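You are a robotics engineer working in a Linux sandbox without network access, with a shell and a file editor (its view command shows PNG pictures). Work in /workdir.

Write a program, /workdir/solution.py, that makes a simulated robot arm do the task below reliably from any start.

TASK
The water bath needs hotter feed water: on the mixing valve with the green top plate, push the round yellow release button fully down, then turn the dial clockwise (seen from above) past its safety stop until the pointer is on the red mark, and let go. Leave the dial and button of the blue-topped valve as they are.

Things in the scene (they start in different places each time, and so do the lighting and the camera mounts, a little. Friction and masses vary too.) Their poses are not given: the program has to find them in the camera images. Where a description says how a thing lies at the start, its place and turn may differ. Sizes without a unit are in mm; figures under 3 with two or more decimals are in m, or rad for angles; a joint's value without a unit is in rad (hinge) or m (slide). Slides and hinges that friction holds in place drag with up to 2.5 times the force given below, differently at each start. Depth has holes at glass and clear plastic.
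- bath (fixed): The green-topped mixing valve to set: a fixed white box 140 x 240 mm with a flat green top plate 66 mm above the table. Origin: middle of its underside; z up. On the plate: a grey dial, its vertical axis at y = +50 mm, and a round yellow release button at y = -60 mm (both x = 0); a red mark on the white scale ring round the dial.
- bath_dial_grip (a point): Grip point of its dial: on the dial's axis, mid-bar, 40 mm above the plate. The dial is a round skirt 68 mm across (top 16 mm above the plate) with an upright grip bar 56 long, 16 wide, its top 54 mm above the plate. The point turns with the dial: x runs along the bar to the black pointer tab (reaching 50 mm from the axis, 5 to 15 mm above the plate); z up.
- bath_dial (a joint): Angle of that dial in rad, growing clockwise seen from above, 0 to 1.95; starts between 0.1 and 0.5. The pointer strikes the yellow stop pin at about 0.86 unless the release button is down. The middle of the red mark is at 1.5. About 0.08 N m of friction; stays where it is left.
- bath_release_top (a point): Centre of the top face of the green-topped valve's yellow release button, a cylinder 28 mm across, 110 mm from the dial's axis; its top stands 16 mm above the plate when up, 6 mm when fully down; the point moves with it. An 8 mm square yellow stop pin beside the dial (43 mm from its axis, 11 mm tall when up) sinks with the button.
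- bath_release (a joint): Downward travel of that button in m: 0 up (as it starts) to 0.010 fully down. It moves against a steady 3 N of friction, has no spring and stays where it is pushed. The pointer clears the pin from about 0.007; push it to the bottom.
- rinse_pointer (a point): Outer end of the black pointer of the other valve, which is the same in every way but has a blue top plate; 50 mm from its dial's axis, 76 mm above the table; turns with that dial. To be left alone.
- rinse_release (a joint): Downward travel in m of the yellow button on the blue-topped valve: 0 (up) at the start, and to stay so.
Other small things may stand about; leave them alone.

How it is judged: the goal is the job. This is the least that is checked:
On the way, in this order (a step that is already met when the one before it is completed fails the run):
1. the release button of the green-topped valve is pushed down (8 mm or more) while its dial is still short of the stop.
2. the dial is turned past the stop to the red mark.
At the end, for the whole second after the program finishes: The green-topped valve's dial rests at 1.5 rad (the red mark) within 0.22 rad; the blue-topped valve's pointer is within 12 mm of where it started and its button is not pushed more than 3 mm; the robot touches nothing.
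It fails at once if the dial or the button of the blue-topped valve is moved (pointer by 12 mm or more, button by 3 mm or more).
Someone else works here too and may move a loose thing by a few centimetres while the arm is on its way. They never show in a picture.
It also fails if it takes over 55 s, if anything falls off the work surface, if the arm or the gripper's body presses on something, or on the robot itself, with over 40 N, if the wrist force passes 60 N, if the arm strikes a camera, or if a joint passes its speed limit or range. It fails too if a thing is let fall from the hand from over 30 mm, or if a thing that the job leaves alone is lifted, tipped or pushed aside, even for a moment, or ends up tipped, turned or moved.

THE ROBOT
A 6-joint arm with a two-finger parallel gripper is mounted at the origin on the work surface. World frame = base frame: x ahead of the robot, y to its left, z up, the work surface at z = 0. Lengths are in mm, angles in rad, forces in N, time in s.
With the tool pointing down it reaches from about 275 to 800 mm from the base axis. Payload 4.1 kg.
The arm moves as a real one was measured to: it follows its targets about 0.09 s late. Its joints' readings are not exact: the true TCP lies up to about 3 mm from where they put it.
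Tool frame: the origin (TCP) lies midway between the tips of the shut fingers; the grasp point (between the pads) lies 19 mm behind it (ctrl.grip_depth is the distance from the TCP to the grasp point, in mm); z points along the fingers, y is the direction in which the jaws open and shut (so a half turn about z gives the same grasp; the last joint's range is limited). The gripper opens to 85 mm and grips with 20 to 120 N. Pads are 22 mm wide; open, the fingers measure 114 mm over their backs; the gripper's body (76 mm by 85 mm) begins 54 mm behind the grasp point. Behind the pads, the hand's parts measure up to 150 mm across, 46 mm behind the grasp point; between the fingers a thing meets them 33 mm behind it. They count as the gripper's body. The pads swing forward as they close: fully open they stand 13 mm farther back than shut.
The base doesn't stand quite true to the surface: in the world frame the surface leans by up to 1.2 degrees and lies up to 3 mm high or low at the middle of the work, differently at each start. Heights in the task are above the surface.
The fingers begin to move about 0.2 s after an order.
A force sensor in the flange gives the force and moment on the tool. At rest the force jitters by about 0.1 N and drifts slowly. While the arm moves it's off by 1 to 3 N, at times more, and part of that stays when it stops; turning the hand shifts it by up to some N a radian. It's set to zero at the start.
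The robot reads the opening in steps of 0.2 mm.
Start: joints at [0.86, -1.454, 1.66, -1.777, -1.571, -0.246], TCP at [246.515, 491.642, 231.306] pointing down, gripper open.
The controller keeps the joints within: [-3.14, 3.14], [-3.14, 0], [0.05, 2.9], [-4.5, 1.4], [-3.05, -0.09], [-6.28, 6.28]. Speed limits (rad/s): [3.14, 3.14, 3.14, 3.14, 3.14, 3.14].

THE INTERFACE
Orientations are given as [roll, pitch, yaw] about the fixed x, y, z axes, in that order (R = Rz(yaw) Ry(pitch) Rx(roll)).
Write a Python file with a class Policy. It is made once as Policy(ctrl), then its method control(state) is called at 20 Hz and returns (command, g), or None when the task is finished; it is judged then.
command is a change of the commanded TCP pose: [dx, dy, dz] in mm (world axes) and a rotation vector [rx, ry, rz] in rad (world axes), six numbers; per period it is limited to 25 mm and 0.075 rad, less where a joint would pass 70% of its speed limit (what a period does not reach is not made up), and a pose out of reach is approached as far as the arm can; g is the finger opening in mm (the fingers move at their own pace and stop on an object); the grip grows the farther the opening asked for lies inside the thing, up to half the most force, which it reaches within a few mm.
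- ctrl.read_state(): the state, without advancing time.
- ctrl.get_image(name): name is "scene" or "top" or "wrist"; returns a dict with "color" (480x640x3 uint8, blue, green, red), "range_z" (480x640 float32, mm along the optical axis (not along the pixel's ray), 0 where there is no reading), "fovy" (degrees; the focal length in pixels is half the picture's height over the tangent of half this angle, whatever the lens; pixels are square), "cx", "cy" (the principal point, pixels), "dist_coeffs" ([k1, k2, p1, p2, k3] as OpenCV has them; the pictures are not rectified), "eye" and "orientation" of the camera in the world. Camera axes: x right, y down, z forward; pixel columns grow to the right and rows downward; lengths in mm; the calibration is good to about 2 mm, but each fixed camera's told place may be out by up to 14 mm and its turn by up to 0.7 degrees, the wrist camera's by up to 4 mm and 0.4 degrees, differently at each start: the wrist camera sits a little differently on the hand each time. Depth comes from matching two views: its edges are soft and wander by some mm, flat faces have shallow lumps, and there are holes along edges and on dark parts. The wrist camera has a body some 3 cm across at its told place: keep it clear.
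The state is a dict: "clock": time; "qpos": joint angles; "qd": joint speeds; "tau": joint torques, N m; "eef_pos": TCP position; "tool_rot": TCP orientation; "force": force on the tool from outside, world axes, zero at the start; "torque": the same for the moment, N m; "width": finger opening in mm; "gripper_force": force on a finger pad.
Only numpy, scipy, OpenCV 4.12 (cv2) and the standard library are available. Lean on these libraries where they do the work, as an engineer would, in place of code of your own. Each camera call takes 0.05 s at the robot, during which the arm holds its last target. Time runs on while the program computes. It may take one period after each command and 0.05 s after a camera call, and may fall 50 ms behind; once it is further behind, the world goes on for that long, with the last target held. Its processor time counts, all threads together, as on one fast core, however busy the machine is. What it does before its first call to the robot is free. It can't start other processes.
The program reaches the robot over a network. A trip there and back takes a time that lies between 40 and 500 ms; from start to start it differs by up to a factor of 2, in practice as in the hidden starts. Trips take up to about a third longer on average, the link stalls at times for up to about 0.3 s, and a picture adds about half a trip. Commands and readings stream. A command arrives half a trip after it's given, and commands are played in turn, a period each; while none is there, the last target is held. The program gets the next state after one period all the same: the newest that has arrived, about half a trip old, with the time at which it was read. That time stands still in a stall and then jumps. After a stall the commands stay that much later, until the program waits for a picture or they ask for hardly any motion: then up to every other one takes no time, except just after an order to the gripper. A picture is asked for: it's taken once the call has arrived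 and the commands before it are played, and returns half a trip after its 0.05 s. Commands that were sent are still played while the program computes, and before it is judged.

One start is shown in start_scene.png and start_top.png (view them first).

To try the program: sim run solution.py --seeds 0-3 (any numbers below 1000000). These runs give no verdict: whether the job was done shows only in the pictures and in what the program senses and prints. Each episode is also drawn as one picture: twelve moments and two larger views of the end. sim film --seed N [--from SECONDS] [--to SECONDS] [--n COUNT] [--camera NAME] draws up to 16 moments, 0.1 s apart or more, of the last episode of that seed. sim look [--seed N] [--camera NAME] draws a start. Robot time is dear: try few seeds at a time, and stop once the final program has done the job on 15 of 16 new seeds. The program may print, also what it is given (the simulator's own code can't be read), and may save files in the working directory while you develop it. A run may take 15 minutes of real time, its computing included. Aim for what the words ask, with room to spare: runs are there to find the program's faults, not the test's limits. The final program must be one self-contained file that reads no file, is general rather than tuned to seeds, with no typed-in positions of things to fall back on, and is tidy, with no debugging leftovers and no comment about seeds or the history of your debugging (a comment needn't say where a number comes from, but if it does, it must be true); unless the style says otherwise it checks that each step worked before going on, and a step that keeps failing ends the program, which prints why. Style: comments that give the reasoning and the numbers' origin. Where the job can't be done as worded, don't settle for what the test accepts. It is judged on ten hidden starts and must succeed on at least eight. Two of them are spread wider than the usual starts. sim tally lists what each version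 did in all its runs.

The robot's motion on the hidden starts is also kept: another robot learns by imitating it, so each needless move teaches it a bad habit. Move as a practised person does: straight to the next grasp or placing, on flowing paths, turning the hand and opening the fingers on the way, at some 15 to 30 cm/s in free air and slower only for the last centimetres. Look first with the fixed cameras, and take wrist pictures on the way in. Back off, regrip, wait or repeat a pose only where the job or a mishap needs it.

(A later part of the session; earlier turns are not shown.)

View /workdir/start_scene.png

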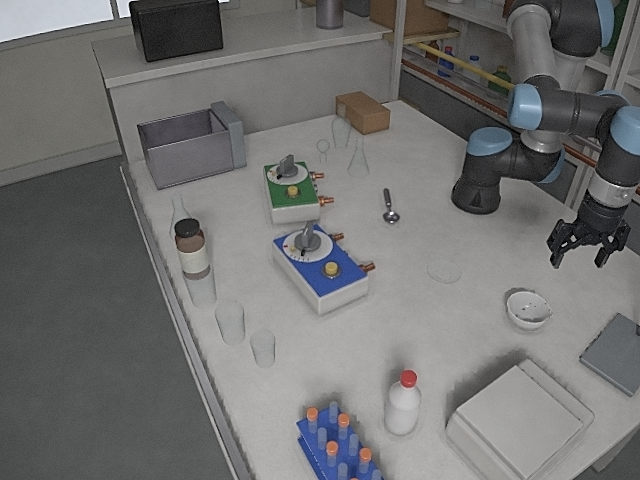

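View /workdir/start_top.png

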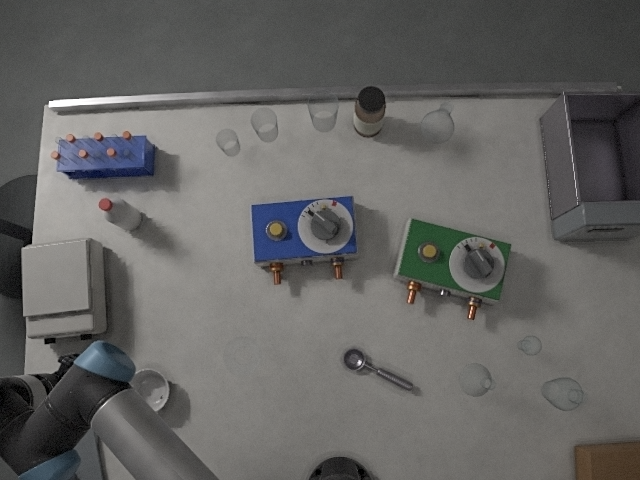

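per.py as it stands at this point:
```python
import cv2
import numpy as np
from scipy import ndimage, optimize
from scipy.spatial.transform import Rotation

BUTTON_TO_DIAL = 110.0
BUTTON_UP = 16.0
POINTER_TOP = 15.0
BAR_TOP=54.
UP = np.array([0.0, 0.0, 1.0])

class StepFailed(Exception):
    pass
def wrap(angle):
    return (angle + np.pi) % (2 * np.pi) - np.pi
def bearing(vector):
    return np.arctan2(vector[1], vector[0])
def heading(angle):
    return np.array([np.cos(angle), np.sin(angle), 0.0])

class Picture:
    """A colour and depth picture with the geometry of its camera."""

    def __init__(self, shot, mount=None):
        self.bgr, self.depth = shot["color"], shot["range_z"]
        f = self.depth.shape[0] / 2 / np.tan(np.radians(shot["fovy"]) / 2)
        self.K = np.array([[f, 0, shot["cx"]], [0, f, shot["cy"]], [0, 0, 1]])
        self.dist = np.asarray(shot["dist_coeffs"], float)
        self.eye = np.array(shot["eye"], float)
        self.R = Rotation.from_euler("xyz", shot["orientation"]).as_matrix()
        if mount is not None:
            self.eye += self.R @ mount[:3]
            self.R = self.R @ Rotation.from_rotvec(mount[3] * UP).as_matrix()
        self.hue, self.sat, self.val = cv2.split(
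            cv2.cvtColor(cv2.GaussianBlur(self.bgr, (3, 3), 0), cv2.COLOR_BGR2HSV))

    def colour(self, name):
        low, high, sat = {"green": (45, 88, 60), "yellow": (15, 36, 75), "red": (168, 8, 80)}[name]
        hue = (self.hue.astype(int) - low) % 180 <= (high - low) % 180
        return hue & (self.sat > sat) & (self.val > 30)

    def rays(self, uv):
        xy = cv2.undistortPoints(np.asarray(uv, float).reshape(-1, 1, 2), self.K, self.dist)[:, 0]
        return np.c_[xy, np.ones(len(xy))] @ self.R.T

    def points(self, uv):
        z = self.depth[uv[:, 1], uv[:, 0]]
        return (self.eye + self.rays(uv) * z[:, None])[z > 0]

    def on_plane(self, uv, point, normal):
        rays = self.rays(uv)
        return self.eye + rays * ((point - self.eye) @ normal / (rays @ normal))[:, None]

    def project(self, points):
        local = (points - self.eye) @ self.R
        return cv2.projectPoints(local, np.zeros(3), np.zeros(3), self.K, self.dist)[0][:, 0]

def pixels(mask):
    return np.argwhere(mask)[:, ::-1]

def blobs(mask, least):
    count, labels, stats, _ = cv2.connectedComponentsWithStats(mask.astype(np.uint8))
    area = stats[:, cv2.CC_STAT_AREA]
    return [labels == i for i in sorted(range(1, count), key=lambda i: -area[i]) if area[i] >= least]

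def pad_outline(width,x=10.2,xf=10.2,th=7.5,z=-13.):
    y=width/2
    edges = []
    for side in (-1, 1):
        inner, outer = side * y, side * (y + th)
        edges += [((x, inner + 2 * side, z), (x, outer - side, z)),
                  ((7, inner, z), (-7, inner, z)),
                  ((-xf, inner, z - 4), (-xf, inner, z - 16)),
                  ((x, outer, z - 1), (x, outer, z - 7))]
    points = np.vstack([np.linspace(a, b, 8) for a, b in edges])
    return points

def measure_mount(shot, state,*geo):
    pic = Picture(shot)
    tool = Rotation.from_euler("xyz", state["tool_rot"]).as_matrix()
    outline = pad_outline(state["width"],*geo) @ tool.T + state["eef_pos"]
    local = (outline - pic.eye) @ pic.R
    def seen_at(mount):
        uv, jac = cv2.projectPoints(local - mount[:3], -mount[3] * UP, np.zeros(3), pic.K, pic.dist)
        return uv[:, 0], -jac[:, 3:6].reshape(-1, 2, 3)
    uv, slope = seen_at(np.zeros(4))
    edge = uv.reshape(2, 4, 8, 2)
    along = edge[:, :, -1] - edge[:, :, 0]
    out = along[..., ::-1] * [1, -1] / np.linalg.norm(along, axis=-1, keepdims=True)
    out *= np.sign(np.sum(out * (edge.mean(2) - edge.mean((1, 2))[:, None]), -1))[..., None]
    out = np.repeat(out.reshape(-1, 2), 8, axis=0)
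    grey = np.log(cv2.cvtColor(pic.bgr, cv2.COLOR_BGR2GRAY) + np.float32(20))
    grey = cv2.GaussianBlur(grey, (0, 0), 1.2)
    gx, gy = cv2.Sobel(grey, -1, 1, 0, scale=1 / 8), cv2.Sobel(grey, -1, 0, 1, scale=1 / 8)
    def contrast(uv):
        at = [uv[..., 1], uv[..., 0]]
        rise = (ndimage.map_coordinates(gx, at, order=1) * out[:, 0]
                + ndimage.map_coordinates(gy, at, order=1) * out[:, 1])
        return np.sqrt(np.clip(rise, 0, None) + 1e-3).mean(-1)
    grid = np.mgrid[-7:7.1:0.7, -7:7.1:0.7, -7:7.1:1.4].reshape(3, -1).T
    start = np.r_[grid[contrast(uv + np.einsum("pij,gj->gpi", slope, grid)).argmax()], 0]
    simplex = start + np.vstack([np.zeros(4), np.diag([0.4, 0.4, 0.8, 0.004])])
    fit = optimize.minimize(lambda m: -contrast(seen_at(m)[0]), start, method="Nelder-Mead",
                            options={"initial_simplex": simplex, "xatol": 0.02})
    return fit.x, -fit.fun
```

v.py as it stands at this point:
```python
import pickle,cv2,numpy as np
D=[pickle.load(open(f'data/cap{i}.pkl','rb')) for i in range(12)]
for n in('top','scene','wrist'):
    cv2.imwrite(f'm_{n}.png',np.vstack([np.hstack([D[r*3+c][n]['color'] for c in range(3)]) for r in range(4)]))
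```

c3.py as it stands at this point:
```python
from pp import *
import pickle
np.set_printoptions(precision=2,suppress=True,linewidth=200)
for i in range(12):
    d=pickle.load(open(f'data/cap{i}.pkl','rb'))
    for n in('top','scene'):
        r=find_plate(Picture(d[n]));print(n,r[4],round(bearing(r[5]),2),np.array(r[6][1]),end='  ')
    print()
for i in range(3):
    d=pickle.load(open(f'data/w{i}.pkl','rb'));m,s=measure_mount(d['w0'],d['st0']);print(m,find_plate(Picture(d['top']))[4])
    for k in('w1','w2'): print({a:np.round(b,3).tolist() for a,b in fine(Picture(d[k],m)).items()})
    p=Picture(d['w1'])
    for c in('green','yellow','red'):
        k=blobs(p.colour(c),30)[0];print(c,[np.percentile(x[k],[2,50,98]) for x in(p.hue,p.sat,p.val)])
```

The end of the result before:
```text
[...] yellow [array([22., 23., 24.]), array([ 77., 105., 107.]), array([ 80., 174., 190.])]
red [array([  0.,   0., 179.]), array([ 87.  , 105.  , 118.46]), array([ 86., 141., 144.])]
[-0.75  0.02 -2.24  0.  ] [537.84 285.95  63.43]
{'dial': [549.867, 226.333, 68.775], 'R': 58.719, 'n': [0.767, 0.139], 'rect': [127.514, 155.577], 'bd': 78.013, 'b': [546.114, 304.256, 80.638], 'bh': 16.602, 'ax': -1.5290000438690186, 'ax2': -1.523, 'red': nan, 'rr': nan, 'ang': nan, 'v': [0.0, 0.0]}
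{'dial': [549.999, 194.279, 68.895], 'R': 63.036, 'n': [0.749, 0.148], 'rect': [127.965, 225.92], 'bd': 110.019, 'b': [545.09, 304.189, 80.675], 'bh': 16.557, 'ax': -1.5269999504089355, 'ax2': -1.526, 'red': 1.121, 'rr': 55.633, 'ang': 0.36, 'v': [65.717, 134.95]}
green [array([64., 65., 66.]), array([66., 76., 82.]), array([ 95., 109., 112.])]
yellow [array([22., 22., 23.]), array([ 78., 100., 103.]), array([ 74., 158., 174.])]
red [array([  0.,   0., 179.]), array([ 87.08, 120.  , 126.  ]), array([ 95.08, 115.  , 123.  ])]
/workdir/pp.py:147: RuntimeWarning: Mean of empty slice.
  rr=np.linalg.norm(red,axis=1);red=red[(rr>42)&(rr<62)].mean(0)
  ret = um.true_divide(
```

```bash
cd /workdir; cat > solution.py <<'E'
"""Set the green-topped mixing valve: push its release button, then turn its dial to the red mark.

A fixed camera finds the valve roughly and one wrist picture on the way in finds it exactly.
The shut fingertips push the button until the force sensor feels its bottom; the hand then hops
over to the dial's bar, turns it, lets go, and checks the pointer in a last wrist picture.
Lengths are in mm, angles in rad, forces in N, time in s.
"""
from dataclasses import dataclass

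import cv2
import numpy as np
from scipy import ndimage, optimize
from scipy.spatial.transform import Rotation

PERIOD = 0.05
UP = np.array([0.0, 0.0, 1.0])

# The valve, from the task. Heights other than the plate's own are above the plate.
PLATE_HEIGHT = 66.0
CENTRE_TO_DIAL = 50.0
BUTTON_TO_DIAL = 110.0
BUTTON_UP, BUTTON_DOWN = 16.0, 6.0
POINTER_HEIGHT = 10.0       # middle of the tab, which spans 5 to 15
BAR_WIDTH, BAR_TOP = 16.0, 54.0
MARK_ANGLE = 1.5            # the dial's angle when it points at the red mark
STOP_ANGLE = 0.86

# The valve, measured in wrist pictures.
PLATE_SIZE = np.array([128.0, 228.0])
RING_RADIUS = 63.0          # outer edge of the white scale ring
MARK_RADIUS = 56.0
MARK_FROM_AXIS = 1.12       # the mark lies this far anticlockwise of the line from button to dial

# OpenCV hue range and least saturation. The least is about half of what the paints show in the
# wrist camera, whose colours are the palest.
COLOURS = {"green": (45, 88, 40), "yellow": (15, 36, 55), "red": (168, 10, 60)}

SHUT = 2.0                  # a rigid fingertip for the button, without squeezing pad on pad
OPEN = 40.0                 # 12 mm of room on each side of the bar
GRIP = 14.0
GRIP_HEIGHT = 25.0          # fingertips 9 mm over the skirt, 29 mm of pad on the bar
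HOP_HEIGHT = BAR_TOP + 20
LOOK_HEIGHT = 130.0


class StepFailed(Exception):
    """A step did not work; the message says why."""


def wrap(angle):
    return (angle + np.pi) % (2 * np.pi) - np.pi


def bearing(vector):
    return np.arctan2(vector[1], vector[0])


def heading(angle):
    return np.array([np.cos(angle), np.sin(angle), 0.0])


# ---------------------------------------------------------------------------------------- seeing

class Picture:
    """A colour and depth picture with the geometry of its camera."""

    def __init__(self, shot, mount=np.zeros(4)):
        """`mount` corrects the told pose: a shift in camera axes and a roll about the lens."""
        self.bgr, self.depth = shot["color"], shot["range_z"]
        f = self.depth.shape[0] / 2 / np.tan(np.radians(shot["fovy"]) / 2)
        self.K = np.array([[f, 0, shot["cx"]], [0, f, shot["cy"]], [0, 0, 1]])
        self.dist = np.asarray(shot["dist_coeffs"], float)
        told = Rotation.from_euler("xyz", shot["orientation"])
        self.eye = shot["eye"] + told.apply(mount[:3])
        self.R = (told * Rotation.from_euler("z", mount[3])).as_matrix()
        smooth = cv2.GaussianBlur(self.bgr, (3, 3), 0)
        self.hue, self.sat, self.val = cv2.split(cv2.cvtColor(smooth, cv2.COLOR_BGR2HSV))

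    def mask(self, colour):
        low, high, least_sat = COLOURS[colour]
        in_hue = (self.hue.astype(np.int16) - low) % 180 <= (high - low) % 180
        # Near-black pixels have no hue, only noise.
        return (in_hue & (self.sat > least_sat) & (self.val > 35)).astype(np.uint8)

    def rays(self, uv):
        """World directions of pixels, scaled to unit depth."""
        if not len(uv):
            return np.empty((0, 3))
        xy = cv2.undistortPoints(uv.astype(float).reshape(-1, 1, 2), self.K, self.dist)[:, 0]
        return np.c_[xy, np.ones(len(xy))] @ self.R.T

    def points(self, uv):
        """World points of those pixels that have a depth."""
        z = self.depth[uv[:, 1], uv[:, 0]]
        return (self.eye + self.rays(uv) * z[:, None])[z > 0]

    def on_plane(self, uv, point, normal):
        """Where the pixels' rays meet a plane: unlike depth, this stays sharp at edges."""
        rays = self.rays(uv)
        return self.eye + rays * ((point - self.eye) @ normal / (rays @ normal))[:, None]

    def project(self, points):
        local = (points - self.eye) @ self.R
        return cv2.projectPoints(local, np.zeros(3), np.zeros(3), self.K, self.dist)[0][:, 0]


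def pixels(mask):
    found = cv2.findNonZero(mask)
    return np.empty((0, 2), int) if found is None else found[:, 0]


def pad_outline(width):
    """Points on four silhouette edges of each open pad in the tool frame: [pad, edge, point, xyz].

    Open pads stand 13 mm back (from the task). Their half width of 10.2 at the rounded tip and
    their thickness of 7.5 were fitted to wrist pictures.
    """
    x, z, pads = 10.2, -13.0, []
    for side in (-1, 1):
        inner, outer = side * width / 2, side * (width / 2 + 7.5)
        edges = [((x, inner + 2 * side, z), (x, outer - side, z)),
                 ((7, inner, z), (-7, inner, z)),
                 ((-x, inner, z - 4), (-x, inner, z - 16)),
                 ((x, outer, z - 1), (x, outer, z - 7))]
        pads.append([np.linspace(a, b, 8) for a, b in edges])
    return np.array(pads)


def measure_mount(shot, state):
    """How the wrist camera sits off its told pose, from where it sees the open fingers.

    The told place may be 4 mm out, and the stiff arm would load a bar gripped that far off centre
    heavily. The pads' outline is slid over the picture until it lies on dark-to-light edges.
    """
    pic = Picture(shot)
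    outline = pad_outline(state["width"])
    world = Rotation.from_euler("xyz", state["tool_rot"]).apply(outline.reshape(-1, 3))
    local = (world + state["eef_pos"] - pic.eye) @ pic.R

    def project(mount):
        uv, jacobian = cv2.projectPoints(local - mount[:3], -mount[3] * UP, np.zeros(3),
                                         pic.K, pic.dist)
        return uv[:, 0], -jacobian[:, 3:6].reshape(-1, 2, 3)

    told, uv_per_mm = project(np.zeros(4))
    edges = told.reshape(*outline.shape[:3], 2)
    along = edges[:, :, -1] - edges[:, :, 0]
    outward = along[..., ::-1] * [1, -1] / np.linalg.norm(along, axis=-1, keepdims=True)
    off_centre = edges.mean(2) - edges.mean((1, 2))[:, None]
    outward *= np.sign(np.sum(outward * off_centre, -1, keepdims=True))
    outward = np.repeat(outward.reshape(-1, 2), outline.shape[2], axis=0)

    # Gradients of the logarithm hardly depend on the lighting.
    grey = np.log(cv2.cvtColor(pic.bgr, cv2.COLOR_BGR2GRAY) + np.float32(20))
    slope_v, slope_u = np.gradient(cv2.GaussianBlur(grey, (0, 0), 1.2))

    def contrast(uv):
        at = [uv[..., 1], uv[..., 0]]
        rise = (ndimage.map_coordinates(slope_u, at, order=1) * outward[:, 0]
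                + ndimage.map_coordinates(slope_v, at, order=1) * outward[:, 1])
        # The root favours many edges that match over a few strong ones.
        return np.sqrt(np.clip(rise, 1e-3, None)).mean(-1)

    shifts = np.mgrid[-7:7.1:0.7, -7:7.1:0.7, -7:7.1:1.4].reshape(3, -1).T
    best = shifts[contrast(told + np.einsum("pij,sj->spi", uv_per_mm, shifts)).argmax()]
    simplex = np.r_[best, 0] + np.vstack([np.zeros(4), np.diag([0.4, 0.4, 0.8, 0.004])])
    fit = optimize.minimize(lambda mount: -contrast(project(mount)[0]), simplex[0],
                            method="Nelder-Mead", options={"initial_simplex": simplex, "xatol": 0.02})
    if -fit.fun < 0.3:      # true matches score 0.43 or more
        print("The fingers do not show clearly; trusting the wrist camera's told pose.")
        return np.zeros(4)
    return fit.x


def fit_plane(points):
    """A point of, and the upward normal to, the near-level plane through most of the points."""
    middle = points[:, :2].mean(0)
    design = np.c_[points[:, :2] - middle, np.ones(len(points))]
    keep = np.ones(len(points), bool)
    for _ in range(3):
        a, b, z = np.linalg.lstsq(design[keep], points[keep, 2], rcond=None)[0]
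        miss = np.abs(design @ [a, b, z] - points[:, 2])
        keep = miss <= 4 * np.median(miss)
    return np.r_[middle, z], np.array([-a, -b, 1]) / np.linalg.norm([a, b, 1])


@dataclass
class Plate:
    centre: np.ndarray
    normal: np.ndarray
    axis: np.ndarray        # along the plate, from the button towards the dial
    rim: np.ndarray         # points on the edges of the green paint


def find_plate(pic):
    """The green rectangle of the right size at the right height."""
    green = cv2.morphologyEx(pic.mask("green"), cv2.MORPH_OPEN, np.ones((2, 2)))
    contours = cv2.findContours(green, cv2.RETR_LIST, cv2.CHAIN_APPROX_NONE)[0]
    contours = sorted(contours, key=cv2.contourArea, reverse=True)
    core = cv2.erode(green, np.ones((5, 5)))
    for main in contours[:4]:
        uv = pixels(core & cv2.drawContours(np.zeros_like(green), [main], 0, 1, cv2.FILLED))
        cloud = pic.points(uv[::1 + len(uv) // 3000])
        if len(cloud) < 50 or abs(np.median(cloud[:, 2]) - PLATE_HEIGHT) > 45:
            continue
        point, normal = fit_plane(cloud)
        # The ring is as wide as the plate and cuts off its two far corners, which lie up to
        # 190 mm from the middle of the main piece. Specks of under 40 mm2 are noise.
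        pieces = [pic.on_plane(c[:, 0], point, normal) for c in contours[:12]]
        pieces = [p for p in pieces if np.linalg.norm(p - point, axis=1).max() < 200
                  and cv2.contourArea(p[:, :2].astype(np.float32)) > 40]
        if not pieces:
            continue
        rim = np.vstack(pieces)
        corners = cv2.boxPoints(cv2.minAreaRect(rim[:, :2].astype(np.float32))).astype(float)
        sides = sorted(np.diff(corners[:3], axis=0), key=np.linalg.norm)
        if np.abs(np.linalg.norm(sides, axis=1) / PLATE_SIZE - 1).max() > 0.15:
            continue
        centre = onto(corners.mean(0), point, normal)
        axis = onto(centre[:2] + sides[1], point, normal) - centre
        # Most of the green lies at the button's end.
        axis *= np.sign(axis @ (centre - point)) / np.linalg.norm(axis)
        return Plate(centre, normal, axis, rim)
    raise StepFailed("the green plate is not in view")


def onto(xy, point, normal):
    """The point of a plane that lies over xy."""
    return np.r_[xy, point[2] - (xy - point[:2]) @ normal[:2] / normal[2]]


@dataclass
class Valve:
    dial: np.ndarray        # where the dial's axis meets the plate
    button: np.ndarray      # where the button's axis meets the plate
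    normal: np.ndarray
    mark: float             # world bearing of the red mark from the dial

    def pointer_bearing(self, dial_angle):
        return self.mark + MARK_ANGLE - dial_angle


def find_valve(pic):
    """The valve's exact pose from a wrist picture, with its parts checked against each other."""
    plate = find_plate(pic)
    # The edge of the white ring gives the dial's axis; the plate's own edges are left out.
    guess = plate.centre + CENTRE_TO_DIAL * plate.axis
    offset = plate.rim - guess
    arc = plate.rim[(np.abs(np.linalg.norm(offset, axis=1) - RING_RADIUS) < 10)
                    & (offset @ plate.axis < RING_RADIUS - 5)
                    & (np.abs(offset @ np.cross(UP, plate.axis)) < RING_RADIUS - 5), :2]
    if len(arc) < 100:
        raise StepFailed("the scale ring is not in view")
    circle = optimize.least_squares(lambda c: np.linalg.norm(arc - c[:2], axis=1) - c[2],
                                    np.r_[guess[:2], RING_RADIUS], loss="cauchy", f_scale=0.5).x
    if abs(circle[2] - RING_RADIUS) > 3:
        raise StepFailed("the scale ring has the wrong size")
    dial = onto(circle[:2], plate.centre, plate.normal)
    button = dial - BUTTON_TO_DIAL * plate.axis

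    yellow = pic.on_plane(pixels(pic.mask("yellow")), button + BUTTON_UP * plate.normal, plate.normal)
    if np.sum(np.linalg.norm((yellow - button)[:, :2], axis=1) < 12) < 300:
        raise StepFailed("the yellow button is not where the plate puts it")

    mark = bearing(plate.axis) + MARK_FROM_AXIS
    red = pic.on_plane(pixels(pic.mask("red")), dial, plate.normal) - dial
    red = red[np.linalg.norm(red - MARK_RADIUS * heading(mark), axis=1) < 14]
    if len(red) < 30:
        raise StepFailed("the red mark is not where the plate puts it")
    return Valve(dial, button, plate.normal, bearing(red.mean(0)))


def read_dial(pic, valve):
    """The dial's angle: where the black tab darkens the white band between skirt and scale."""
    angles = np.arange(-0.25, 2.2, 0.01)
    spokes = np.array([heading(a) for a in valve.pointer_bearing(angles)])
    band = valve.dial + POINTER_HEIGHT * valve.normal + spokes[:, None] * np.c_[[39, 41, 43, 45]]
    uv = pic.project(band.reshape(-1, 3))
    light = ndimage.map_coordinates(pic.val, uv.T[::-1], output=float, order=1, mode="nearest")
    light = light.reshape(len(angles), -1).mean(1)
    darkest = ndimage.uniform_filter1d(light, 15).argmin()
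    white = np.percentile(light, 70)
    if light[darkest] > 0.7 * white:
        raise StepFailed("the pointer is not in view")
    runs = ndimage.label(light < (light[darkest] + white) / 2)[0]
    return angles[runs == runs[darkest]].mean()


# ---------------------------------------------------------------------------------------- moving

def hand_down(yaw, normal=UP):
    """The tool pointing into a near-level surface, with its x axis (the camera's side) at yaw."""
    return Rotation.from_rotvec(np.cross(UP, normal)) * Rotation.from_euler("xyz", [np.pi, 0, yaw])


def ease(t):
    """Progress from 0 to 1 with a bell-shaped speed whose peak is 1.5 times its mean."""
    t = np.clip(t, 0, 1)
    return t * t * (3 - 2 * t)


class Policy:
    def __init__(self, ctrl):
        self.ctrl = ctrl
        self.state = self.position = self.rotation = self.opening = self.mount = None
        self.script = self.run()

    def control(self, state):
        self.state = state
        try:
            return next(self.script, None)
        except StepFailed as failure:
            print(f"Stopped: {failure}.")
            return None

    # Each motion is a generator of commands; position and rotation are the commanded pose.

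    def step(self, position=None, rotation=None):
        """One period's command towards a pose; by default, hold still."""
        position = self.position if position is None else position
        rotation = self.rotation if rotation is None else rotation
        command = np.r_[position - self.position, (rotation * self.rotation.inv()).as_rotvec()]
        self.position, self.rotation = position, rotation
        return command, self.opening

    def glide(self, waypoints, rotation=None, speed=280.0, overlap=0.45):
        """Flow through waypoints: each leg starts before the last has ended, rounding the corner."""
        start, start_rotation = self.position, self.rotation
        turn = np.zeros(3) if rotation is None else (rotation * start_rotation.inv()).as_rotvec()
        legs = np.diff([start, *waypoints], axis=0)
        lengths = np.linalg.norm(legs, axis=1)
        # A leg peaks at `speed`, or on a short one accelerates at 1500 mm/s2.
        spans = np.maximum(1.5 * lengths / speed, np.sqrt(6 * lengths / 1500)) + PERIOD
        begins = np.r_[0, np.cumsum(spans[:-1] - overlap * np.minimum(spans[:-1], spans[1:]))]
        total = begins[-1] + spans[-1]
        # The hand turns at 1.2 rad/s at most; the controller allows 1.5.
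        periods = int(np.ceil(max(total, 1.5 * np.linalg.norm(turn) / 1.2) / PERIOD))
        for t in np.linspace(0, 1, periods + 1)[1:]:
            yield self.step(start + ease((t * total - begins) / spans) @ legs,
                            Rotation.from_rotvec(ease(t) * turn) * start_rotation)

    def hold(self, seconds):
        for _ in range(round(seconds / PERIOD)):
            yield self.step()

    def run(self):
        self.position = np.array(self.state["eef_pos"], float)
        self.rotation = Rotation.from_euler("xyz", self.state["tool_rot"])
        self.opening = self.state["width"]
        plate = find_plate(Picture(self.ctrl.get_image("top")))
        self.mount = measure_mount(self.ctrl.get_image("wrist"), self.state)
        self.opening = SHUT
        yaw = bearing(plate.axis) + MARK_FROM_AXIS + MARK_ANGLE - 0.3
        rot = hand_down(yaw)
        button = plate.centre - 60 * plate.axis
        yield from self.glide([button + 30 * plate.axis - 25 * heading(yaw) + LOOK_HEIGHT * UP], rot)
        pic = Picture(self.ctrl.get_image("wrist"), self.mount)
        v = find_valve(pic); a = read_dial(pic, v); n = v.normal
        print(self.mount, v, a)
        yield from self.glide([v.button + 45 * n, v.button + 21 * n], hand_down(v.pointer_bearing(a), n))
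        for k in range(26):
            yield self.step(self.position - 0.5 * n)
        yield from self.hold(1)
        f0 = 0
        while self.state["force"][2] < 18 and (self.position - v.button) @ n > 2:
            yield self.step(self.position - 0.06 * n)
        yield from self.hold(0.8)
        self.opening = OPEN
        yield from self.glide([v.button + HOP_HEIGHT * n, v.dial + HOP_HEIGHT * n, v.dial + GRIP_HEIGHT * n])
        self.opening = GRIP
        yield from self.hold(2)
        side = self.rotation.apply([0, 1, 0])
        for d in (1, -1, -1, 1):
            yield from self.glide([self.position + d * side])
            yield from self.hold(0.6)
        yield from self.glide([self.position], hand_down(v.mark, n))
        yield from self.hold(1)
        self.opening = OPEN
        yield from self.hold(0.6)
        yield from self.glide([v.dial + 100 * n])
        pic = Picture(self.ctrl.get_image("wrist"), self.mount)
        print(read_dial(pic, v))
E
cat > dbg_tail.py <<'E'


import pickle as _pk, time as _tm, os as _os
_P = Policy
class _C:
    def __init__(s, c, log): s.c = c; s.log = log; s.grip_depth = c.grip_depth
    def read_state(s): return s.c.read_state()
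    def get_image(s, n):
        im = s.c.get_image(n); s.log['im'].append((n, len(s.log['st']), im)); return im
class Policy(_P):
    def __init__(s, c):
        s.log = {'im': [], 'st': []}; super().__init__(_C(c, s.log))
    def control(s, st):
        try: r = super().control(st)
        except Exception:
            import traceback; print(traceback.format_exc()); r = None
        s.log['st'].append((st, s.position.copy(), s.rotation.as_matrix(), s.opening))
        if r is None:
            name = 'data/r%d_%d.pkl' % (_tm.time(), _os.getpid()); name='data/r%03d_%d.pkl'%(len([f for f in _os.listdir('data') if f[0]=='r']),int(s.log['im'][0][2]['eye'][0]*100)); print(name)
            _pk.dump(s.log, open(name, 'wb'))
        return r
E
cat > c4.py <<'E'
from solution import *
import pickle,time
np.set_printoptions(precision=2,suppress=True,linewidth=200)
for i in range(12):
    d=pickle.load(open(f'data/cap{i}.pkl','rb'))
    for n in('top','scene'):
        try: r=find_plate(Picture(d[n]));print(n,r.centre,round(bearing(r.axis),2),r.normal,end='  ')
        except StepFailed as e: print(n,e,end=' ')
    print()
for i in range(3):
    d=pickle.load(open(f'data/w{i}.pkl','rb'));m=measure_mount(d['w0'],d['st0']);print(m)
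    for k in('w1','w2'):
        t=time.time();p=Picture(d[k],m);v=find_valve(p);print(v,read_dial(p,v),time.time()-t)
E
python3 c4.py
```

```text
top [608.14 124.86  74.05] -1.91 [ 0.01 -0.02  1.  ]  scene [589.77 133.    72.37] -1.92 [ 0.   -0.04  1.  ]  
top [ 577.87 -269.15   76.67] -1.32 [-0.03  0.    1.  ]  scene [ 584.11 -254.76   55.68] -1.3 [-0.06 -0.01  1.  ]  
top [540.   269.99  79.27] -1.6 [-0.03 -0.01  1.  ]  scene [524.73 287.66  54.11] -1.62 [-0.01 -0.04  1.  ]  
top [536.18 239.99  63.44] -1.55 [ 0.03 -0.    1.  ]  scene [542.18 248.95  74.93] -1.52 [-0.02  0.01  1.  ]  
top [ 529.51 -284.98   58.18] -1.31 [ 0.01 -0.02  1.  ]  scene [ 548.02 -292.28   49.49] -1.33 [-0.01 -0.04  1.  ]  
top [ 590.77 -271.03   50.3 ] -1.93 [0.01 0.   1.  ]  scene [ 607.27 -260.03   69.85] -1.91 [ 0.   -0.03  1.  ]  
top [447.15 225.16  71.82] -1.25 [-0.    0.02  1.  ]  scene [465.72 238.26  70.36] -1.23 [0.   0.02 1.  ]  
top [ 604.86 -263.47   67.6 ] -1.84 [-0.03 -0.    1.  ]  scene [ 596.23 -237.94   64.09] -1.86 [ 0.01 -0.04  1.  ]  
top [554.22 276.01  68.21] -1.44 [-0.01  0.01  1.  ]  scene [565.99 289.29  64.02] -1.45 [-0.01 -0.01  1.  ]  
top [ 664.48 -202.33   67.46] -1.66 [0.03 0.   1.  ]  scene [ 648.78 -185.92   57.23] -1.67 [ 0.06 -0.01  1.  ]  
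top [530.86 154.08  60.12] -1.85 [ 0.01 -0.    1.  ]  scene [532.73 171.79  64.55] -1.85 [-0.   -0.03  1.  ]  
top [504.91 288.55  60.25] -1.58 [-0.  0.  1.]  scene [520.85 290.16  61.82] -1.58 [-0.02  0.    1.  ]  
[-0.88 -1.74  2.25  0.  ]
Valve(dial=array([ 596.13, -306.85,   64.  ]), button=array([ 567.88, -200.54,   64.04]), normal=array([-0.02, -0.01,  1.  ]), mark=np.float64(-0.1763916118688523)) 0.19000000000000036 0.023032665252685547
Valve(dial=array([ 595.48, -307.35,   63.93]), button=array([ 567.26, -201.03,   63.98]), normal=array([-0.02, -0.01,  1.  ]), mark=np.float64(-0.17933994666366315)) 0.2100000000000004 0.017695903778076172
[-1.49 -4.23 -0.91 -0.  ]
Valve(dial=array([531.37, 220.85,  67.37]), button=array([533.63, 330.81,  68.99]), normal=array([-0.  , -0.01,  1.  ]), mark=np.float64(-0.45397824406917386)) 0.4500000000000006 0.026105165481567383
Valve(dial=array([530.56, 221.41,  67.56]), button=array([532.83, 331.38,  69.08]), normal=array([-0.  , -0.01,  1.  ]), mark=np.float64(-0.45909326686134994)) 0.5000000000000007 0.01874375343322754
[-0.73  0.05 -2.26  0.  ]
Valve(dial=array([550.44, 193.74,  68.8 ]), button=array([545.43, 303.62,  68.66]), normal=array([0.01, 0.  , 1.  ]), mark=np.float64(-0.3894066671235719)) 0.39000000000000057 0.022886276245117188
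Valve(dial=array([549.82, 193.51,  68.88]), button=array([544.87, 303.4 ,  68.67]), normal=array([0.01, 0.  , 1.  ]), mark=np.float64(-0.39163919249349766)) 0.4450000000000006 0.023907184600830078
```

```bash
cd /workdir; cat solution.py dbg_tail.py > dbg.py; sim run dbg.py --seeds 2-4
cat > pl.py <<'E'
import pickle,sys,numpy as np,cv2,glob
from solution import *
np.set_printoptions(precision=2,suppress=True,linewidth=200)
rows=[]
for f in sys.argv[1:]:
    L=pickle.load(open(f,'rb'));S=L['st']
    t=np.array([s[0]['clock'] for s in S]);P=np.array([s[0]['eef_pos'] for s in S]);F=np.array([s[0]['force'] for s in S])
    R=Rotation.from_euler('xyz',[s[0]['tool_rot'] for s in S]);Ft=R.inv().apply(F)
    tz=np.array([s[0]['torque'][2] for s in S]);w=np.array([s[0]['width'] for s in S]);gf=np.array([s[0]['gripper_force'] for s in S])
    sp=np.r_[0,np.linalg.norm(np.diff(P,axis=0),axis=1)/np.maximum(np.diff(t),.04)]
    im=np.full((420,1800,3),255,'u1');k=1750/t[-1]
    for y in range(-30,51,10): cv2.line(im,(0,260-5*y),(1800,260-5*y),(220,)*3);cv2.putText(im,str(y),(0,260-5*y),0,.4,0)
    for x in range(int(t[-1])+1): cv2.line(im,(int(30+x*k),0),(int(30+x*k),420),(220,)*3);cv2.putText(im,str(x),(int(30+x*k),415),0,.4,0)
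    for j,(nm,v,c) in enumerate([('fx',Ft[:,0],(0,0,255)),('fy',Ft[:,1],(0,160,0)),('Fz',F[:,2],(255,0,0)),('tz*20',tz*20,(200,0,200)),('w/2',w/2,(0,160,220)),('gf/2',gf/2,(160,160,0)),('(z-60)/4',(P[:,2]-60)/4,(0,0,0)),('v/10',sp/10,(150,150,150))]):
        cv2.polylines(im,[np.c_[30+t*k,260-5*v].astype('i4')],False,c,1,cv2.LINE_AA);cv2.putText(im,nm,(40+j*80,395),0,.45,c)
    cv2.putText(im,f,(800,395),0,.5,0);rows.append(im)
    W=[x for x in L['im'] if x[0]=='wrist'];m=measure_mount(W[0][2],S[0][0]);V=[]
    for x in W[1:]:
        try: p=Picture(x[2],m);v=find_valve(p);V.append((v,p));print(f,v.dial,v.normal*57.3,round(v.mark,3),round(read_dial(p,v),3))
        except StepFailed as e: print(f,e)
cv2.imwrite('t.png',np.vstack(rows))
E
python3 pl.py data/r*.pkl
```

View /workdir/t.png

```text
seed 2: ran (19.26 s)
  peaks (forces smoothed over 0.04 s; joint_speed as a share of its limit): {'wrist_N': 23.62, 'joint_speed': 0.37}
  printed:
    [-1.49364439 -4.23134725 -0.91418912 -0.00472821] Valve(dial=array([530.85555206, 221.19560683,  67.21824066]), button=array([533.03618972, 331.16191126,  68.84818231]), normal=array([-0.00599799, -0.01470138,  0.99987394]), mark=np.float64(-0.4526128770233835)) 0.4850000000000006
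    1.7700000000000018
    data/r000_34333.pkl
seed 3: ran (24.11 s)
  peaks (forces smoothed over 0.04 s; joint_speed as a share of its limit): {'wrist_N': 24.94, 'joint_speed': 0.37}
  printed:
    [-8.75219804e-01 -1.73745941e+00  2.25448352e+00  3.13675523e-04] Valve(dial=array([ 595.46226722, -307.20082144,   64.08847748]), button=array([ 567.1929902 , -200.89539233,   64.14945582]), normal=array([-0.01730837, -0.00517625,  0.9998368 ]), mark=np.float64(-0.17741715751978404)) 0.19500000000000042
    1.7850000000000017
    data/r002_33516.pkl
seed 4: ran (20.87 s)
  peaks (forces smoothed over 0.04 s; joint_speed as a share of its limit): {'wrist_N': 23.66, 'joint_speed': 0.37}
  printed:
    [-7.34053436e-01  5.08967227e-02 -2.25648601e+00  2.25093097e-03] Valve(dial=array([549.94045491, 193.77041051,  68.99556815]), button=array([544.96373124, 303.65738573,  68.70419775]), normal=array([0.01292125, 0.00323651, 0.99991128]), mark=np.float64(-0.3899844845942925)) 0.4050000000000006
    1.7800000000000022
    data/r001_34646.pkl
seed 2 drawn, picture: /workdir/pics/film_18_2.png
seed 3 drawn, picture: /workdir/pics/film_18_3.png
seed 4 drawn, picture: /workdir/pics/film_18_4.png
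3 run
data/r000_34333.pkl [530.86 221.2   67.22] [-0.34 -0.84 57.29] -0.453 0.485
data/r000_34333.pkl [529.41 222.3   67.37] [-0.2  -0.87 57.29] -0.463 1.77
data/r001_34646.pkl [549.94 193.77  69.  ] [ 0.74  0.19 57.29] -0.39 0.405
data/r001_34646.pkl [548.78 193.57  68.9 ] [ 0.76 -0.03 57.29] -0.396 1.77
data/r002_33516.pkl [ 595.46 -307.2    64.09] [-0.99 -0.3  57.29] -0.177 0.195
data/r002_33516.pkl [ 594.84 -307.58   63.97] [-1.11 -0.52 57.29] -0.182 1.78
```

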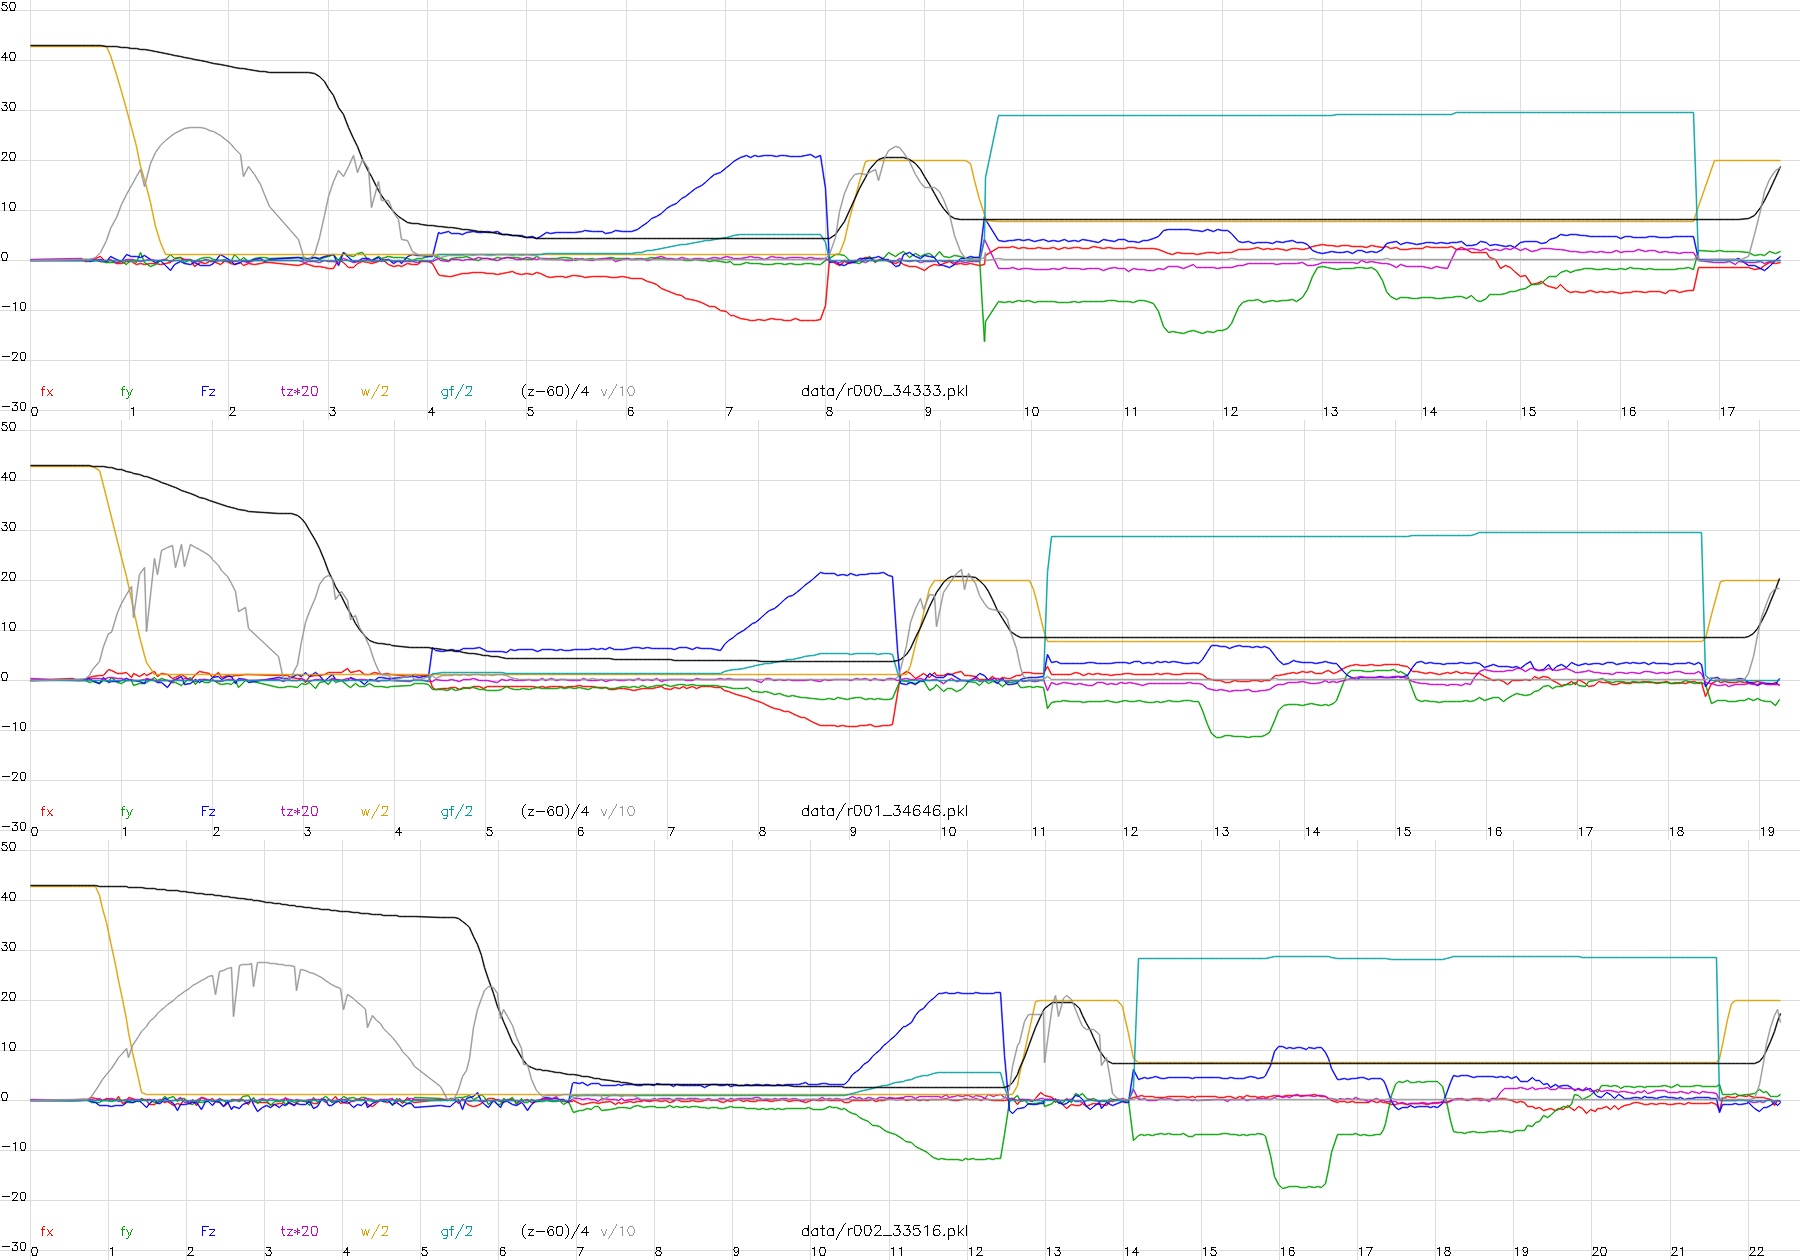

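```bash
cd /workdir; cat > c5.py <<'E'
import pickle,sys,glob
from solution import *
o=[]
for f in sys.argv[1:]:
    L=pickle.load(open(f,'rb'));S=L['st'];W=[x for x in L['im'] if x[0]=='wrist'];m=measure_mount(W[0][2],S[0][0]);v=find_valve(Picture(W[1][2],m))
    o.append(W[-1][2]['color']);print(f)
    print([(round((s[1]-v.button)@v.normal,1).item(),round((s[0]['eef_pos']-v.button)@v.normal,1).item(),round(s[0]['force'][2],1).item()) for s in S[::3] if np.linalg.norm(s[0]['eef_pos']-v.button)<20])
cv2.imwrite('t.png',np.hstack(o))
E
python3 c5.py data/r*.pkl
```

View /workdir/t.png

View /workdir/pics/film_18_2.png

```text
data/r000_34333.pkl
[(16.5, 19.0, 0.7), (15.0, 18.0, 5.4), (13.5, 16.3, 5.3), (12.0, 14.8, 5.7), (10.5, 13.3, 5.6), (9.0, 11.8, 5.0), (8.0, 10.4, 4.9), (8.0, 8.8, 4.6), (8.0, 8.4, 5.5), (8.0, 8.3, 5.6), (8.0, 8.4, 5.5), (8.0, 8.3, 5.8), (8.0, 8.3, 5.4), (7.9, 8.3, 5.6), (7.7, 8.3, 6.1), (7.5, 8.3, 8.3), (7.3, 8.3, 10.2), (7.2, 8.2, 12.3), (7.0, 8.1, 14.3), (6.8, 8.1, 16.2), (6.7, 8.1, 18.6), (6.7, 8.0, 20.6), (6.7, 8.0, 20.9), (6.7, 8.0, 20.9), (6.7, 8.0, 21.0), (6.7, 8.0, 20.6), (18.2, 8.0, 20.6), (43.0, 8.5, -0.6)]
data/r001_34646.pkl
[(16.5, 19.3, 0.3), (15.0, 19.3, 0.3), (13.5, 17.5, 0.5), (12.0, 16.5, 6.5), (10.5, 15.3, 5.9), (9.0, 14.0, 5.8), (8.0, 12.4, 6.3), (8.0, 10.9, 5.7), (8.0, 9.3, 5.6), (8.0, 8.4, 6.0), (8.0, 8.4, 6.1), (8.0, 8.4, 6.1), (8.0, 8.4, 5.9), (7.9, 8.4, 5.9), (7.7, 8.4, 6.1), (7.5, 8.3, 6.1), (7.3, 8.1, 6.5), (7.2, 7.9, 6.2), (7.0, 7.7, 6.4), (6.8, 7.5, 6.3), (6.6, 7.4, 6.3), (6.4, 7.2, 6.4), (6.3, 7.0, 6.2), (6.1, 6.8, 6.3), (5.9, 6.7, 5.9), (5.7, 6.6, 8.6), (5.5, 6.5, 10.6), (5.4, 6.5, 12.5), (5.2, 6.5, 14.3), (5.0, 6.4, 16.7), (4.9, 6.3, 18.4), (4.9, 6.3, 20.2), (4.9, 6.3, 21.3), (4.9, 6.3, 21.2), (4.9, 6.3, 20.9), (4.9, 6.3, 21.4), (15.8, 6.3, 21.4), (39.7, 6.6, 6.1), (63.4, 16.8, -0.5)]
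data/r002_33516.pkl
[(16.0, 19.2, 0.5), (14.5, 17.6, 0.1), (13.0, 16.1, 3.4), (11.5, 14.9, 3.6), (10.0, 13.3, 3.3), (8.5, 12.5, 2.9), (8.0, 10.4, 3.1), (8.0, 9.0, 3.1), (8.0, 8.2, 2.8), (8.0, 8.2, 2.9), (8.0, 8.2, 3.2), (8.0, 8.3, 3.0), (8.0, 8.2, 3.0), (7.8, 8.2, 2.9), (7.6, 8.2, 3.1), (7.5, 8.1, 2.9), (7.3, 7.9, 2.8), (7.1, 7.7, 3.0), (6.9, 7.6, 3.1), (6.7, 7.4, 2.9), (6.6, 7.2, 3.0), (6.4, 7.0, 3.2), (6.2, 6.8, 3.4), (6.0, 6.6, 3.0), (5.8, 6.5, 3.2), (5.7, 6.3, 3.2), (5.5, 6.2, 5.1), (5.3, 6.1, 7.0), (5.1, 6.1, 9.3), (4.9, 6.0, 11.3), (4.8, 6.0, 12.9), (4.6, 5.9, 15.6), (4.5, 5.9, 18.2), (4.5, 5.8, 20.3), (4.5, 5.8, 21.4), (4.5, 5.8, 21.4), (4.5, 5.8, 21.4), (4.5, 5.8, 21.4), (15.4, 5.8, 21.2), (39.3, 6.0, 9.0), (63.3, 16.4, -1.8)]
```

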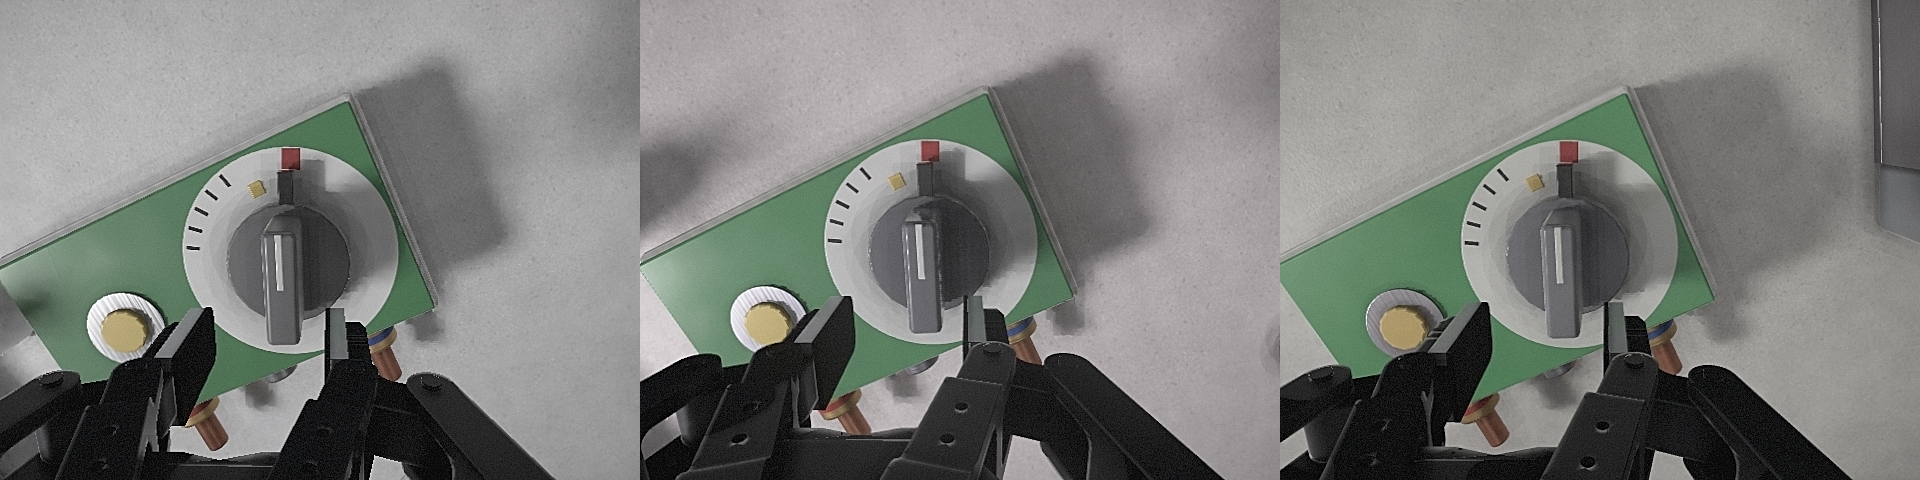

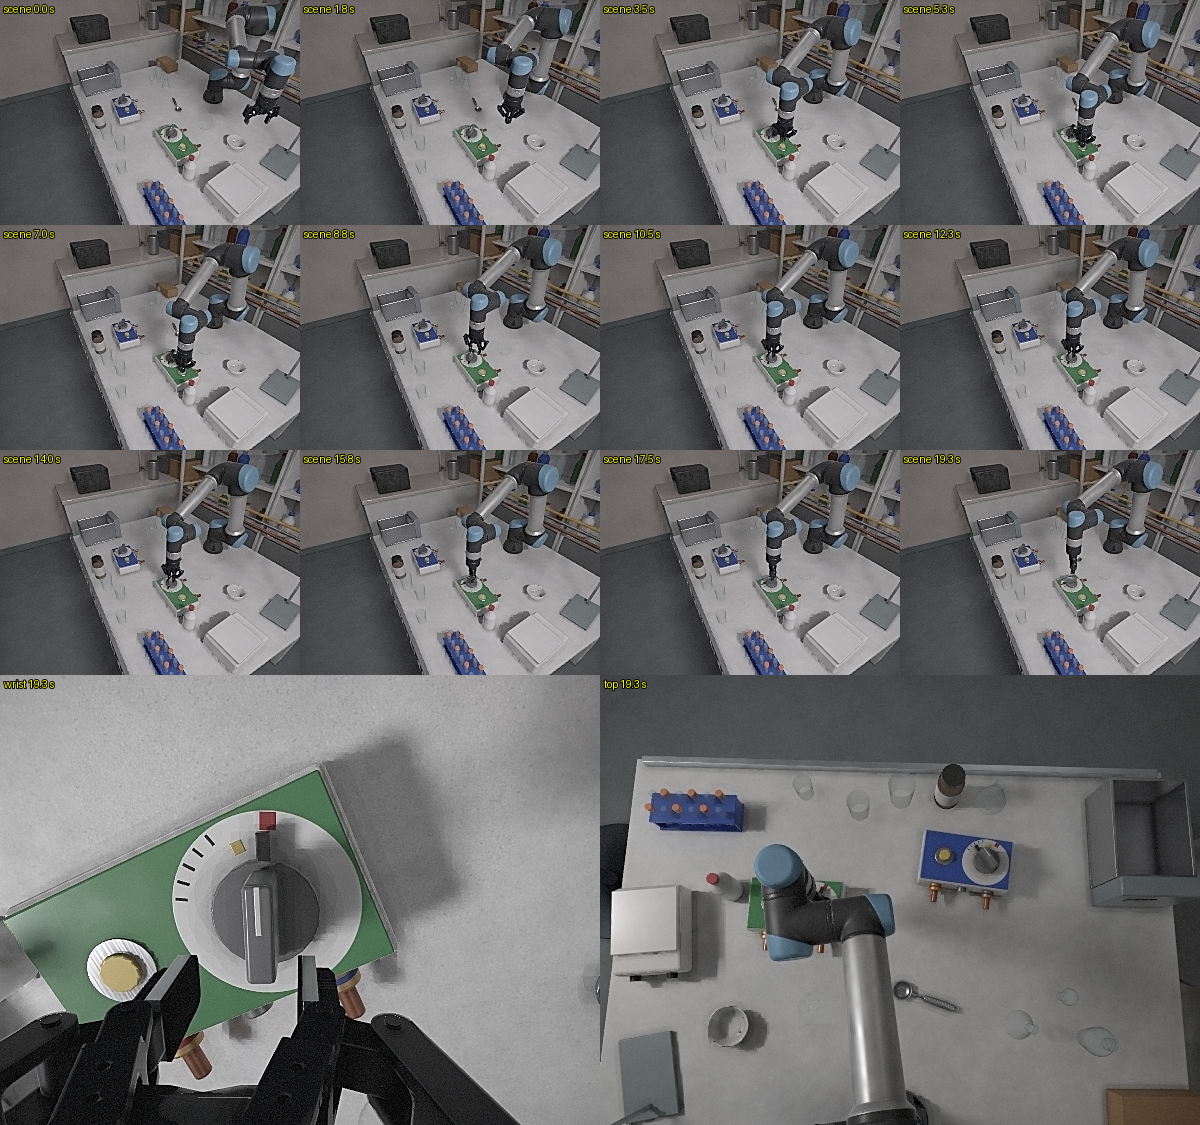

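```bash
cd /workdir; cat > c6.py <<'E'
import pickle,sys,glob
from solution import *
np.set_printoptions(precision=2,suppress=True,linewidth=200)
L=pickle.load(open('data/r000_34333.pkl','rb'));S=L['st'];W=[x for x in L['im'] if x[0]=='wrist'];m=measure_mount(W[0][2],S[0][0]);valve=find_valve(Picture(W[1][2],m))
o=[]
for w in W[1:]:
    pic=Picture(w[2],m)
    angles = np.arange(-0.25, 2.2, 0.05)
    spokes = np.array([heading(a) for a in valve.pointer_bearing(angles)])
    band = valve.dial + POINTER_HEIGHT * valve.normal + spokes[:, None] * np.c_[[39, 41, 43, 45]]
    uv = pic.project(band.reshape(-1, 3))
    light = ndimage.map_coordinates(pic.val, uv.T[::-1], output=float, order=1, mode="nearest");print(light.reshape(-1,4).mean(1))
    im=cv2.resize(pic.bgr,None,fx=1.5,fy=1.5)
    for p in uv: cv2.circle(im,tuple((p*1.5).astype(int)),1,(0,0,255),-1)
    o.append(im)
cv2.imwrite('t.png',np.hstack(o))
E
python3 c6.py
```

View /workdir/t.png

```text
[148.92 150.08 149.39 144.75 142.43 139.43 138.24 137.72 133.21 126.64 122.74  54.66  48.19  49.28  47.61  56.02  55.06  63.11  81.97 102.8  131.48 132.34 135.71 138.4  161.08 146.41 148.96 151.64
 105.88  92.33 100.8  122.43 148.54 152.12 155.97 157.16 158.16 151.86 148.03 147.95 143.57 138.5  134.77 128.13 123.52 118.13 112.14 107.96 104.28]
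[168.97 167.54 167.46 168.26 168.2  169.   169.05 170.04 168.65 169.45 169.81 170.52 169.55 170.3  170.32 169.7  168.96 169.67 169.46 168.78 170.32 170.97 170.   168.63 169.94 176.2  152.81 151.56
 143.77 142.6  141.83 139.2  106.06  49.65  51.26  50.46  54.37  65.25  65.73  73.41  76.09  81.55  84.22  92.03 101.31 101.34  94.9   92.55  91.67]
```

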